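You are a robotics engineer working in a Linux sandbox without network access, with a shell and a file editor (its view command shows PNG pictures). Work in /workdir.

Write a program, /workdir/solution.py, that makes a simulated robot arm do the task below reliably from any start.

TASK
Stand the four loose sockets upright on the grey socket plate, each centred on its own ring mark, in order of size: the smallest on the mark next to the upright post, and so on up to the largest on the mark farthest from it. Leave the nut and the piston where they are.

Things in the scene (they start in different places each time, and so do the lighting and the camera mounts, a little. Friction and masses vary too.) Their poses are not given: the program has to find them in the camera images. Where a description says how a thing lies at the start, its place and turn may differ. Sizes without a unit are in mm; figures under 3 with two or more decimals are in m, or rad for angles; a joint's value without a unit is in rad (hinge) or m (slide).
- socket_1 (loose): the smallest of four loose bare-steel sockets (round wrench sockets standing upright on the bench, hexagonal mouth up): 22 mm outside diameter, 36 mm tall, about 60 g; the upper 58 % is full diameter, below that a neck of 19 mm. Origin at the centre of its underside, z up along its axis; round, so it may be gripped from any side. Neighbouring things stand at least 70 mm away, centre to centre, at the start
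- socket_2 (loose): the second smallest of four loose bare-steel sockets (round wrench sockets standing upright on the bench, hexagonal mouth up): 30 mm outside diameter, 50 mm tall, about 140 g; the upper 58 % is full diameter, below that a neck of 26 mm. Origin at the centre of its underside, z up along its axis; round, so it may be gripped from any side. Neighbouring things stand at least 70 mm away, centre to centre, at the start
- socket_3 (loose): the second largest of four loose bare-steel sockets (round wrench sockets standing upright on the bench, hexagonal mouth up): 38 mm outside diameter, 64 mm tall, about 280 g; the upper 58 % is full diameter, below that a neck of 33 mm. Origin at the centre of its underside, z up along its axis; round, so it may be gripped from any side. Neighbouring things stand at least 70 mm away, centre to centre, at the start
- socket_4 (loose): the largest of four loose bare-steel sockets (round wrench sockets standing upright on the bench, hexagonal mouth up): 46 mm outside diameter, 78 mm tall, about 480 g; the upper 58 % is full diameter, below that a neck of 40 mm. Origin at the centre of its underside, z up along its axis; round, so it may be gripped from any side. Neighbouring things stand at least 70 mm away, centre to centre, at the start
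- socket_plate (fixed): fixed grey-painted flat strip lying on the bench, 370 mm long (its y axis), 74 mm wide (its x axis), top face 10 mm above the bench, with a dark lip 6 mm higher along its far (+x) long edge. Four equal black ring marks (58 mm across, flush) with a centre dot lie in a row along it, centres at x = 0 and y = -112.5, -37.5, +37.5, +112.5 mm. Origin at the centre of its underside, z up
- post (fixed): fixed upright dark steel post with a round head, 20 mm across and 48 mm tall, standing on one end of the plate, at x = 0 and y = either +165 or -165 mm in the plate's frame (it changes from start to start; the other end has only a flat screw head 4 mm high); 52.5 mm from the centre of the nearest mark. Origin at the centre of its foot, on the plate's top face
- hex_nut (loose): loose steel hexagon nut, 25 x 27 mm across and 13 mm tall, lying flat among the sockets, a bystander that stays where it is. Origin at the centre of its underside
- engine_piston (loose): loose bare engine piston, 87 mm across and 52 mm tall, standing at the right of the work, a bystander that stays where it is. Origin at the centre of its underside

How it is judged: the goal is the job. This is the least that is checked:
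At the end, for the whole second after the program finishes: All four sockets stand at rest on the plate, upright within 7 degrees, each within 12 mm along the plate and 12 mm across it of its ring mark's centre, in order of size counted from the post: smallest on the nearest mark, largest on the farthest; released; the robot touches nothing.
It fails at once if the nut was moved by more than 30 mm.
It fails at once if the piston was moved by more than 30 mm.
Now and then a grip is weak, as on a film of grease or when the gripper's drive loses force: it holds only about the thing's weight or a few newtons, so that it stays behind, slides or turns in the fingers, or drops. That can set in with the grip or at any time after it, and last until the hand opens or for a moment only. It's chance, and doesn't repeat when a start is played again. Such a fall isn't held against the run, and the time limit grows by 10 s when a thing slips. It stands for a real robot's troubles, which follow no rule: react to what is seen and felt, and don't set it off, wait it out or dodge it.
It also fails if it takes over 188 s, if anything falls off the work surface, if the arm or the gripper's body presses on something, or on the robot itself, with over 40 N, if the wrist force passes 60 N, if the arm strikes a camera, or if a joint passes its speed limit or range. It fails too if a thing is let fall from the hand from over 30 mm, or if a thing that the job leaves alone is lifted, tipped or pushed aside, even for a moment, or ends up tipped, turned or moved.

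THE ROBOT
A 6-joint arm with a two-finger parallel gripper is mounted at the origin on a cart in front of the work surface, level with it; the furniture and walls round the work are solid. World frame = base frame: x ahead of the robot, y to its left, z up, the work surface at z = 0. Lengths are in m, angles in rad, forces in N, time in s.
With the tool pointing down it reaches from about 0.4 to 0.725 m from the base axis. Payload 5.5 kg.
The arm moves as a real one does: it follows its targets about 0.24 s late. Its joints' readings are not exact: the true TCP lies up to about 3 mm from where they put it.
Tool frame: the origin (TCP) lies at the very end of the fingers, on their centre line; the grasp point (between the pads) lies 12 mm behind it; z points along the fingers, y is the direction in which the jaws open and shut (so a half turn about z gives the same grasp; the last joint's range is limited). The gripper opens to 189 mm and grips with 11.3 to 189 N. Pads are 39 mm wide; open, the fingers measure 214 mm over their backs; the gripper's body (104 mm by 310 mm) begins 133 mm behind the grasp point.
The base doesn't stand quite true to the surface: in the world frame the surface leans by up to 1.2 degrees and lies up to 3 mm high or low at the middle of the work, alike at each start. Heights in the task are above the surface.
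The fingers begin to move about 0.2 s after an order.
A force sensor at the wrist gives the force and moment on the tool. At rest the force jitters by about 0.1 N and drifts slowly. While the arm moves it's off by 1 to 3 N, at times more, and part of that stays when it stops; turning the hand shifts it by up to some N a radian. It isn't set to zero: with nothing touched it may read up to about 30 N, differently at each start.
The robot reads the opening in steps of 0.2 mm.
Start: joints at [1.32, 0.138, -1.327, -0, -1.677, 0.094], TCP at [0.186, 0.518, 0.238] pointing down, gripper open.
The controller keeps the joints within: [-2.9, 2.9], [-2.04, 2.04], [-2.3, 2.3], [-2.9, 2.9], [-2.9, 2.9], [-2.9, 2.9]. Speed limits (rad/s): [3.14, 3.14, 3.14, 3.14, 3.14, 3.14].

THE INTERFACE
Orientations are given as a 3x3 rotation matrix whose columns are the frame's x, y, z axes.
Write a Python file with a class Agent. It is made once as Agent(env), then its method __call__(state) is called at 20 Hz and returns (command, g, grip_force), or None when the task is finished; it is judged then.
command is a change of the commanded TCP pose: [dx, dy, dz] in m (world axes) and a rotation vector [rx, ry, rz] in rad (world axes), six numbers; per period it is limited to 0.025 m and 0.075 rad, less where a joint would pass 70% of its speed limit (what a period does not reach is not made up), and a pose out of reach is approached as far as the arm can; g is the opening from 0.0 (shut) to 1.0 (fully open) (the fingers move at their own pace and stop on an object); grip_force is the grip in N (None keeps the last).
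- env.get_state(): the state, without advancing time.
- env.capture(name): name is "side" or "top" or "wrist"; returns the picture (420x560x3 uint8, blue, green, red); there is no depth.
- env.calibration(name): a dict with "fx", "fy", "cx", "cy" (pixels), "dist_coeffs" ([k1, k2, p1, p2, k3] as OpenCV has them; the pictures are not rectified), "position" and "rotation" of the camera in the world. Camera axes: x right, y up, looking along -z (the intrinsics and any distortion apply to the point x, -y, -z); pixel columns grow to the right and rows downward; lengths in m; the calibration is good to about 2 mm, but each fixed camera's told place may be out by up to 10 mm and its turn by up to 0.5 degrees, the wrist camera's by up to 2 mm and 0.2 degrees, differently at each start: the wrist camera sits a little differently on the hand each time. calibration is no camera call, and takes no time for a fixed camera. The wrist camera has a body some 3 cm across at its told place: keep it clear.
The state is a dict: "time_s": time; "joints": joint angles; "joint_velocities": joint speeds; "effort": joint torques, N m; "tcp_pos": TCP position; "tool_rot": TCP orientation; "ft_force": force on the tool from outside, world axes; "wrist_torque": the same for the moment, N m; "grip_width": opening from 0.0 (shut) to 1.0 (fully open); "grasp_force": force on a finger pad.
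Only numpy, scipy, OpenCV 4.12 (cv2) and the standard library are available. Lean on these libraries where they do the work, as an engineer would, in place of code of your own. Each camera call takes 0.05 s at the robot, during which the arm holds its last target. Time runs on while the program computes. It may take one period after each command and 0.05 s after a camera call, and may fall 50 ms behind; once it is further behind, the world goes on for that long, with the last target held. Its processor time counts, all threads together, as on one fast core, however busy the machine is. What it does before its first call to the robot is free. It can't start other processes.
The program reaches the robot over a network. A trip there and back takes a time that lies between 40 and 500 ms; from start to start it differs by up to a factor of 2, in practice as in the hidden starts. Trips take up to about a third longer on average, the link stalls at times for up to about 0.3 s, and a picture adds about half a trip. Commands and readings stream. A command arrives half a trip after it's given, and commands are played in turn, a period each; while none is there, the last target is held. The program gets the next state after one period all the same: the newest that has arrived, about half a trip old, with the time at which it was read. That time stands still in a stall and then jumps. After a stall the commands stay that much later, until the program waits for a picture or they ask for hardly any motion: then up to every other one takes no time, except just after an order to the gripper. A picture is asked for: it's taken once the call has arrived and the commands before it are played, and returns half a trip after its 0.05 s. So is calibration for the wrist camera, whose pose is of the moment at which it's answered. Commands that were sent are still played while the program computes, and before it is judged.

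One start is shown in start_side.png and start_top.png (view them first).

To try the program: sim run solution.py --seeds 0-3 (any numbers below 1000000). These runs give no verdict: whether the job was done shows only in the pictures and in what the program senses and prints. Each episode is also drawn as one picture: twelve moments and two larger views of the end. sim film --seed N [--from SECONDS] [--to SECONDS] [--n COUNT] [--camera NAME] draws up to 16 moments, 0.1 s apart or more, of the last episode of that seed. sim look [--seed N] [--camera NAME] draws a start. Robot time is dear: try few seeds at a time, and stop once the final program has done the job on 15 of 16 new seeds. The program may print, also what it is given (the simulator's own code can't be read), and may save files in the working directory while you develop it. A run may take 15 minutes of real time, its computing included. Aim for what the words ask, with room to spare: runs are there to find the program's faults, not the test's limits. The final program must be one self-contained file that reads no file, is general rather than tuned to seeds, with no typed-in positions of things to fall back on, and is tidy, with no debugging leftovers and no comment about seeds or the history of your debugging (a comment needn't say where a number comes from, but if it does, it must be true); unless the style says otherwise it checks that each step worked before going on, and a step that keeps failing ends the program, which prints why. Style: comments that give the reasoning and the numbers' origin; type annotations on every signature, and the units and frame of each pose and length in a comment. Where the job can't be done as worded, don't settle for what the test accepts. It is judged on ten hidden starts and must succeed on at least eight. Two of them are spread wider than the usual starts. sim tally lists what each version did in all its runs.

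```bash
cd /workdir; ls -la; sim --help; sim run --help; sim look --help; sim film --help; nproc
```

View /workdir/start_side.png

View /workdir/start_top.png

```text
total 664
drwxr-xr-x  3 agent agent   4096 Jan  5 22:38 .
drwxr-xr-x 23 root  root    4096 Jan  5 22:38 ..
drwxr-xr-x  2 agent agent   4096 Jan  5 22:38 pics
-rw-r--r--  1 agent agent 337958 Jan  1  1970 start_side.png
-rw-r--r--  1 agent agent 324954 Jan  1  1970 start_top.png
usage: sim [-h] {run,look,film,tally} ...

positional arguments:
  {run,look,film,tally}

options:
  -h, --help            show this help message and exit
usage: sim run [-h] [--seeds SEEDS] [--film] program

positional arguments:
  program

options:
  -h, --help     show this help message and exit
  --seeds SEEDS
  --film
usage: sim look [-h] [--seed SEED] [--camera CAMERA]

options:
  -h, --help       show this help message and exit
  --seed SEED
  --camera CAMERA
usage: sim film [-h] [--seed SEED] [--from START] [--to STOP] [--n N]
                [--camera CAMERA]

options:
  -h, --help       show this help message and exit
  --seed SEED
  --from START
  --to STOP
  --n N
  --camera CAMERA
4
```

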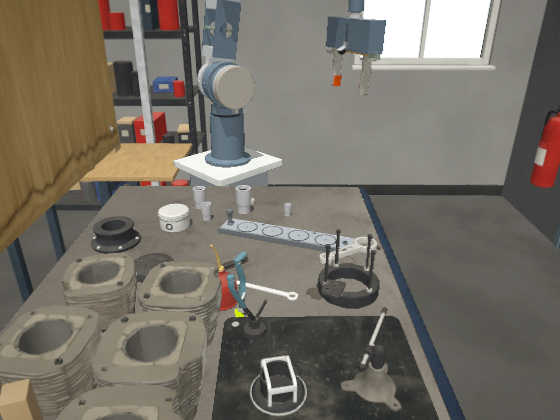

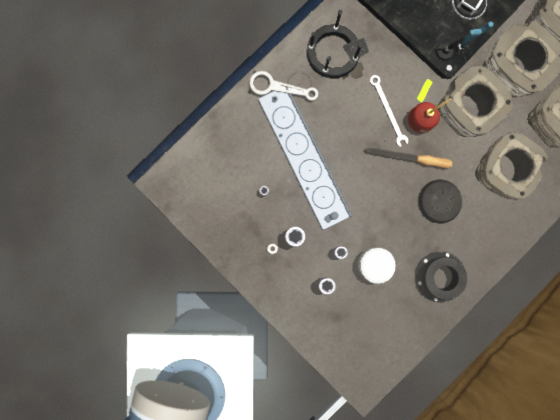

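```bash
cd /workdir; for s in 1 2 3 4 5 6; do sim look --seed $s --camera top; done; sim look --seed 1 --camera wrist; ls pics
cat > probe.py <<'E'
import numpy as np, cv2, pickle, time
class Agent:
    def __init__(s, env):
        s.env=env
    def __call__(s, st):
        np.set_printoptions(precision=4,suppress=True)
        print(st)
        for n in ("top","side","wrist"):
            print(n, s.env.calibration(n)); s.env.capture(n); print(s.env.get_state()['time_s'])
        return None
E
sim run probe.py --seeds 0
```

```text
picture: /workdir/pics/look_1.png
picture: /workdir/pics/look_2.png
picture: /workdir/pics/look_3.png
picture: /workdir/pics/look_4.png
picture: /workdir/pics/look_5.png
picture: /workdir/pics/look_6.png
picture: /workdir/pics/look_7.png
look_1.png
look_2.png
look_3.png
look_4.png
look_5.png
look_6.png
look_7.png
seed 0: ran (3.06 s)
  peaks (forces smoothed over 0.04 s; joint_speed as a share of its limit): {'wrist_N': 0.05, 'joint_speed': 0.0}
  printed:
    {'time_s': 0.0, 'joints': array([ 1.3196,  0.138 , -1.3278,  0.0001, -1.6767,  0.0936]), 'joint_velocities': array([ 0.0004, -0.0003, -0.0003, -0.0006, -0.0014, -0.    ]), 'effort': array([  0.4797, -70.5508,  44.2362,  -2.5482,  -0.0407,   0.0025]), 'tcp_pos': array([0.1858, 0.5175, 0.238 ]), 'tool_rot': array([[ 0.338 ,  0.9411, -0.0003],
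           [ 0.9411, -0.338 , -0.0008],
           [-0.0009, -0.    , -1.    ]]), 'ft_force': array([  7.1244,  13.7085, -22.9626]), 'wrist_torque': array([ 0.3402, -0.4222, -0.1457]), 'grasp_force': 0.0, 'grip_width': 1.0000424268137462}
    top {'fx': 545.3084951699805, 'fy': 545.3084951699805, 'cx': 276.14771242432835, 'cy': 203.59052013163387, 'dist_coeffs': array([-0.0899,  0.    ,  0.    ,  0.    ,  0.    ]), 'position': array([ 0.4094, -0.2165,  1.3574]), 'rotation': array([[-0.0002,  0.9977, -0.0682],
           [-1.    , -0.0001,  0.0002],
           [ 0.0002,  0.0682,  0.9977]])}
    0.3417
    side {'fx': 447.27695500218084, 'fy': 447.27695500218084, 'cx': 272.2907817840534, 'cy': 207.50354894732538, 'dist_coeffs': array([-0.0143,  0.    ,  0.    ,  0.    ,  0.    ]), 'position': array([ 1.3357, -1.0426,  0.6199]), 'rotation': array([[ 0.6832, -0.3114,  0.6605],
           [ 0.7302,  0.3054, -0.6112],
           [-0.0114,  0.8999,  0.436 ]])}
    0.8083
    wrist {'fx': 444.4849006502709, 'fy': 444.4849006502709, 'cx': 281.84407838280487, 'cy': 213.29699455525727, 'dist_coeffs': array([-0.0975,  0.    ,  0.    ,  0.    ,  0.    ]), 'position': array([0.2061, 0.5973, 0.4823]), 'rotation': array([[ 0.9409,  0.33  ,  0.0768],
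           [-0.3388,  0.9168,  0.2114],
           [-0.0007, -0.2249,  0.9744]])}
    1.6083
1 run
```

```bash
cd /workdir; python3 -c "
import cv2,numpy as np
I=[cv2.imread(f'pics/look_{i}.png') for i in range(1,8)];print(I[0].shape)
cv2.imwrite('m.png',np.vstack([np.hstack(I[:3]),np.hstack(I[3:6])]))"; ls pics
```

View /workdir/m.png

View /workdir/pics/look_7.png

```text
(420, 560, 3)
look_1.png
look_2.png
look_3.png
look_4.png
look_5.png
look_6.png
look_7.png
```

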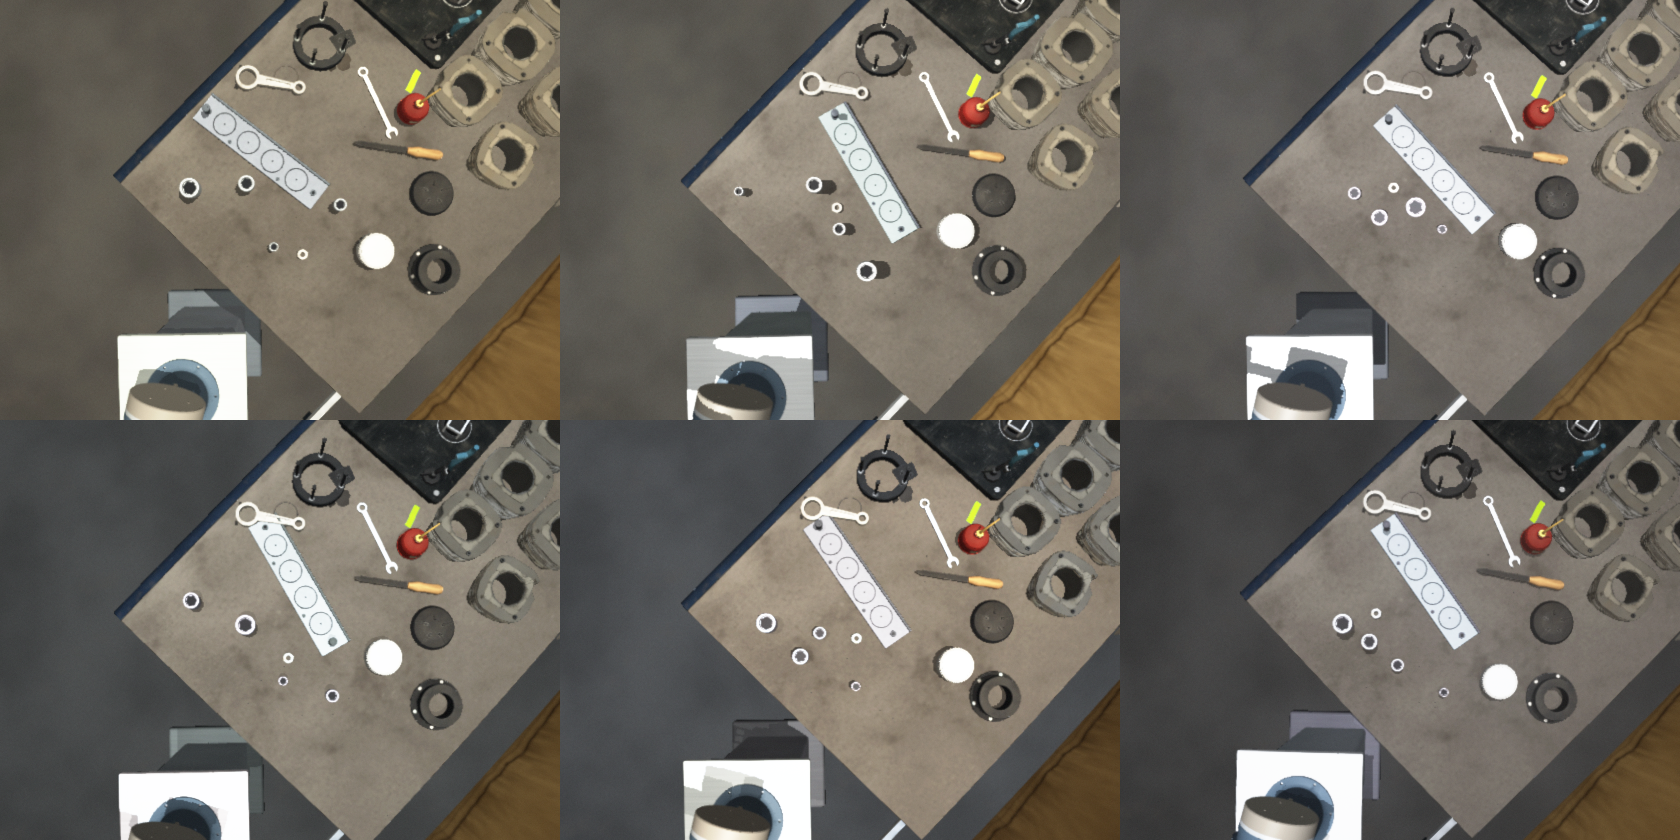

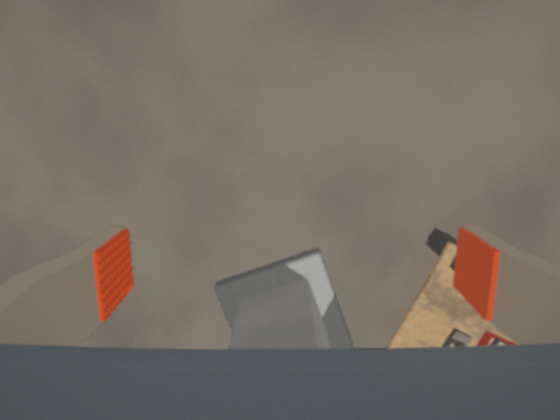

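```bash
cd /workdir; mkdir -p data; cat > probe.py <<'E'
import numpy as np, cv2, pickle, time, os
from scipy.spatial.transform import Rotation as Ro
def down(y): return np.array([[np.cos(y),np.sin(y),0],[np.sin(y),-np.cos(y),0],[0,0,-1.]])
class Agent:
    def __init__(s, env):
        s.env=env; s.st=env.get_state(); s.p=s.st['tcp_pos'].copy(); s.R=s.st['tool_rot'].copy(); s.g=1.; s.gen=s.run(); s.D=[]; s.L=[]
    def __call__(s, st):
        s.st=st; s.L.append((st,s.p.copy(),s.g)); return next(s.gen,None)
    def hold(s,n):
        for i in range(n): yield np.zeros(6),s.g,30
    def move(s,p,R,T):
        n=int(T*20); t=np.linspace(0,1,n+1); d=np.diff(t**3*(10-15*t+6*t*t))
        c=np.r_[np.array(p)-s.p,Ro.from_matrix(R@s.R.T).as_rotvec()]
        for k in d:
            s.p=s.p+c[:3]*k
            yield c*k,s.g,30
        s.R=R
        yield from s.hold(14)
        print(s.st['time_s'],s.st['tcp_pos']-s.p,s.st['joints'],s.st['ft_force'])
    def snap(s,n):
        s.D.append((n,s.env.capture(n),s.env.calibration(n),s.env.get_state()))
    def run(s):
        np.set_printoptions(precision=4,suppress=True,linewidth=200)
        s.snap('top'); s.snap('side')
        yield from s.move([.48,.2,.25],down(.4),2)
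        for p,y in [([.55,-.2,.22],-.8),([.42,-.15,.22],-.8),([.40,-.25,.12],-.8),([.47,-.1,.12],-.3),([.58,-.15,.12],-.8),([.52,-.26,.12],-.8)]:
            yield from s.move(p,down(y),2)
            s.snap('wrist')
        s.snap('top'); s.snap('side')
        s.g=.3
        yield from s.hold(40)
        s.snap('wrist'); s.snap('side')
        pickle.dump((s.D,s.L),open('data/p%d.pkl'%int(abs(s.D[0][2]['position'][0])*1e6),'wb'))
E
sim run probe.py --seeds 0-2; ls data pics
```

```text
seed 0: ran (30.24 s)
  peaks (forces smoothed over 0.04 s; joint_speed as a share of its limit): {'wrist_N': 1.98, 'joint_speed': 0.25}
  printed:
    3.525 [-0.0005  0.0007  0.0003] [ 0.4953  0.0575 -1.3895  0.0001 -1.6938  0.0943] [  7.4085  13.6977 -23.3246]
    6.2167 [-0.0001  0.0011  0.0004] [-0.2591  0.2293 -1.2594  0.0001 -1.6525  0.539 ] [  7.4828  12.4766 -23.1501]
    9.7083 [ 0.0003 -0.0001  0.0004] [-0.2268 -0.1487 -1.6489 -0.0008 -1.6406  0.5732] [  7.4941  12.4831 -23.3624]
    13.1917 [0.     0.0001 0.0006] [-0.4485 -0.0706 -1.7775 -0.0008 -1.4339  0.3515] [  7.7454  12.8211 -22.8553]
    16.6667 [-0.      0.      0.0004] [-0.1026 -0.0463 -1.7546  0.0001 -1.4326  0.1982] [  7.628   13.2436 -23.1381]
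    20.1333 [0.0001 0.0004 0.0004] [-0.1665  0.2722 -1.4092 -0.     -1.4594  0.633 ] [  7.4017  13.4476 -22.9154]
    23.65 [0.0001 0.0001 0.0004] [-0.3742  0.2246 -1.4656 -0.0008 -1.4507  0.4257] [  7.344   12.4052 -23.1553]
seed 1: ran (29.9 s)
  peaks (forces smoothed over 0.04 s; joint_speed as a share of its limit): {'wrist_N': 2.0, 'joint_speed': 0.25}
  printed:
    3.5167 [-0.0005  0.0007  0.0003] [ 0.4953  0.0575 -1.3896  0.0001 -1.6938  0.0943] [  1.5997 -12.709   -5.9469]
    6.2167 [-0.0001  0.0011  0.0004] [-0.2592  0.2294 -1.2593  0.0001 -1.6525  0.539 ] [  1.146  -12.3731  -5.8793]
    9.675 [ 0.0003 -0.0001  0.0004] [-0.2268 -0.1487 -1.6489 -0.0008 -1.6407  0.5732] [  1.7505 -12.3726  -5.8475]
    13.1333 [0.0001 0.0001 0.0006] [-0.4485 -0.0706 -1.7775 -0.0008 -1.4339  0.3515] [  1.5038 -12.7833  -5.4548]
    16.6083 [-0.0001 -0.      0.0004] [-0.1027 -0.0463 -1.7546  0.0001 -1.4326  0.1983] [  1.3727 -12.8312  -5.8243]
    20.0667 [0.0001 0.0005 0.0004] [-0.1665  0.2722 -1.4091  0.0001 -1.4595  0.633 ] [  0.9803 -12.8714  -5.9081]
    23.55 [0.0001 0.0001 0.0005] [-0.3742  0.2246 -1.4656 -0.0008 -1.4507  0.4257] [  1.7284 -12.4149  -5.64  ]
seed 2: ran (29.08 s)
  peaks (forces smoothed over 0.04 s; joint_speed as a share of its limit): {'wrist_N': 1.99, 'joint_speed': 0.25}
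  printed:
    3.3917 [-0.0003  0.0006  0.0003] [ 0.495   0.0577 -1.3892  0.0001 -1.6938  0.0942] [ -0.1999  -5.4396 -19.4501]
    6.0917 [0.     0.0009 0.0004] [-0.2594  0.2296 -1.259   0.0001 -1.6525  0.5392] [ -1.0312  -4.733  -19.7538]
    9.4583 [ 0.0002 -0.0001  0.0004] [-0.2268 -0.1488 -1.649  -0.0008 -1.6407  0.5732] [ -0.7381  -5.1504 -19.3544]
    12.825 [0.     0.     0.0006] [-0.4485 -0.0705 -1.7775 -0.0008 -1.4338  0.3514] [ -0.9165  -5.3097 -19.3511]
    16.2083 [0.     0.0001 0.0004] [-0.1024 -0.0463 -1.7546  0.0001 -1.4326  0.1982] [ -0.5716  -5.2481 -19.4312]
    19.6167 [0.0001 0.0005 0.0004] [-0.1665  0.2722 -1.4091  0.0001 -1.4595  0.6331] [ -1.1212  -5.1803 -19.8616]
    23.025 [0.0001 0.0001 0.0004] [-0.3743  0.2246 -1.4656 -0.0009 -1.4507  0.4256] [ -0.8143  -4.9169 -19.2925]
seed 0 drawn, picture: /workdir/pics/film_4_0.png
seed 1 drawn, picture: /workdir/pics/film_4_1.png
seed 2 drawn, picture: /workdir/pics/film_4_2.png
3 run
data:
p393797.pkl
p404311.pkl
p409414.pkl

pics:
film_4_0.png
film_4_1.png
film_4_2.png
look_1.png
look_2.png
look_3.png
look_4.png
look_5.png
look_6.png
look_7.png
```

```bash
cd /workdir; cat > v.py <<'E'
import cv2,numpy as np,pickle,glob
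np.set_printoptions(precision=4,suppress=True,linewidth=200)
for k,f in enumerate(sorted(glob.glob('data/p*.pkl'))):
    D,L=pickle.load(open(f,'rb'))
    I=[d[1] for d in D]
    cv2.imwrite(f'm{k}.png',np.vstack([np.hstack(I[2:5]),np.hstack(I[5:8]),np.hstack([I[8],I[10],I[11]])]))
    for n,im,c,st in D[2:5]:
        R=st['tool_rot'];print(R.T@(c['position']-st['tcp_pos']),(R.T@c['rotation']).ravel())
for st,p,g in L[-42::2]: print(st['time_s'],g,st['grip_width'],st['grasp_force'])
E
python3 v.py
```

View /workdir/m0.png

View /workdir/m2.png

```text
[ 0.0818 -0.0079 -0.2443] [-0.0009  0.9746  0.224   1.      0.0007  0.0008  0.0007  0.224  -0.9746]
[ 0.0818 -0.0079 -0.2443] [-0.0009  0.9746  0.224   1.      0.0007  0.0008  0.0007  0.224  -0.9746]
[ 0.0818 -0.0079 -0.2443] [-0.0008  0.9746  0.224   1.      0.0007  0.0008  0.0007  0.224  -0.9746]
[ 0.0817 -0.0079 -0.2443] [-0.0008  0.9746  0.224   1.      0.0007  0.0008  0.0007  0.224  -0.9746]
[ 0.0818 -0.0079 -0.2443] [-0.0009  0.9746  0.224   1.      0.0007  0.0008  0.0007  0.224  -0.9746]
[ 0.0817 -0.0079 -0.2443] [-0.0009  0.9746  0.224   1.      0.0007  0.0008  0.0007  0.224  -0.9746]
[ 0.0818 -0.0079 -0.2443] [-0.0009  0.9746  0.224   1.      0.0007  0.0008  0.0007  0.224  -0.9746]
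[ 0.0818 -0.0079 -0.2443] [-0.0009  0.9746  0.224   1.      0.0007  0.0008  0.0007  0.224  -0.9746]
[ 0.0817 -0.0079 -0.2443] [-0.0009  0.9746  0.224   1.      0.0007  0.0008  0.0007  0.224  -0.9746]
23.5667 1.0 1.0000424268137462 0.0
25.4167 0.3 1.0000424268137462 0.0
25.5167 0.3 1.0000424268137462 0.0
25.625 0.3 1.0000424268137462 0.0
25.725 0.3 1.0000424268137462 0.0
25.8083 0.3 1.0000424268137462 0.0
25.8917 0.3 0.9650615188799321 0.0
26.0083 0.3 0.8014743317776836 0.0
26.1167 0.3 0.63171404327535 0.0
26.2167 0.3 0.4722422571064913 0.0
26.3167 0.3 0.33334747560458206 0.0
26.425 0.3 0.3035108188375053 0.0
26.5167 0.3 0.30042426813746287 0.0
26.6167 0.3 0.30042426813746287 0.0
26.7167 0.3 0.30042426813746287 0.0
26.825 0.3 0.30042426813746287 0.0
26.9083 0.3 0.30042426813746287 0.0
26.9167 0.3 0.30042426813746287 0.0
26.9167 0.3 0.30042426813746287 0.0
27.2167 0.3 0.30042426813746287 0.0
27.3167 0.3 0.30042426813746287 0.0
```

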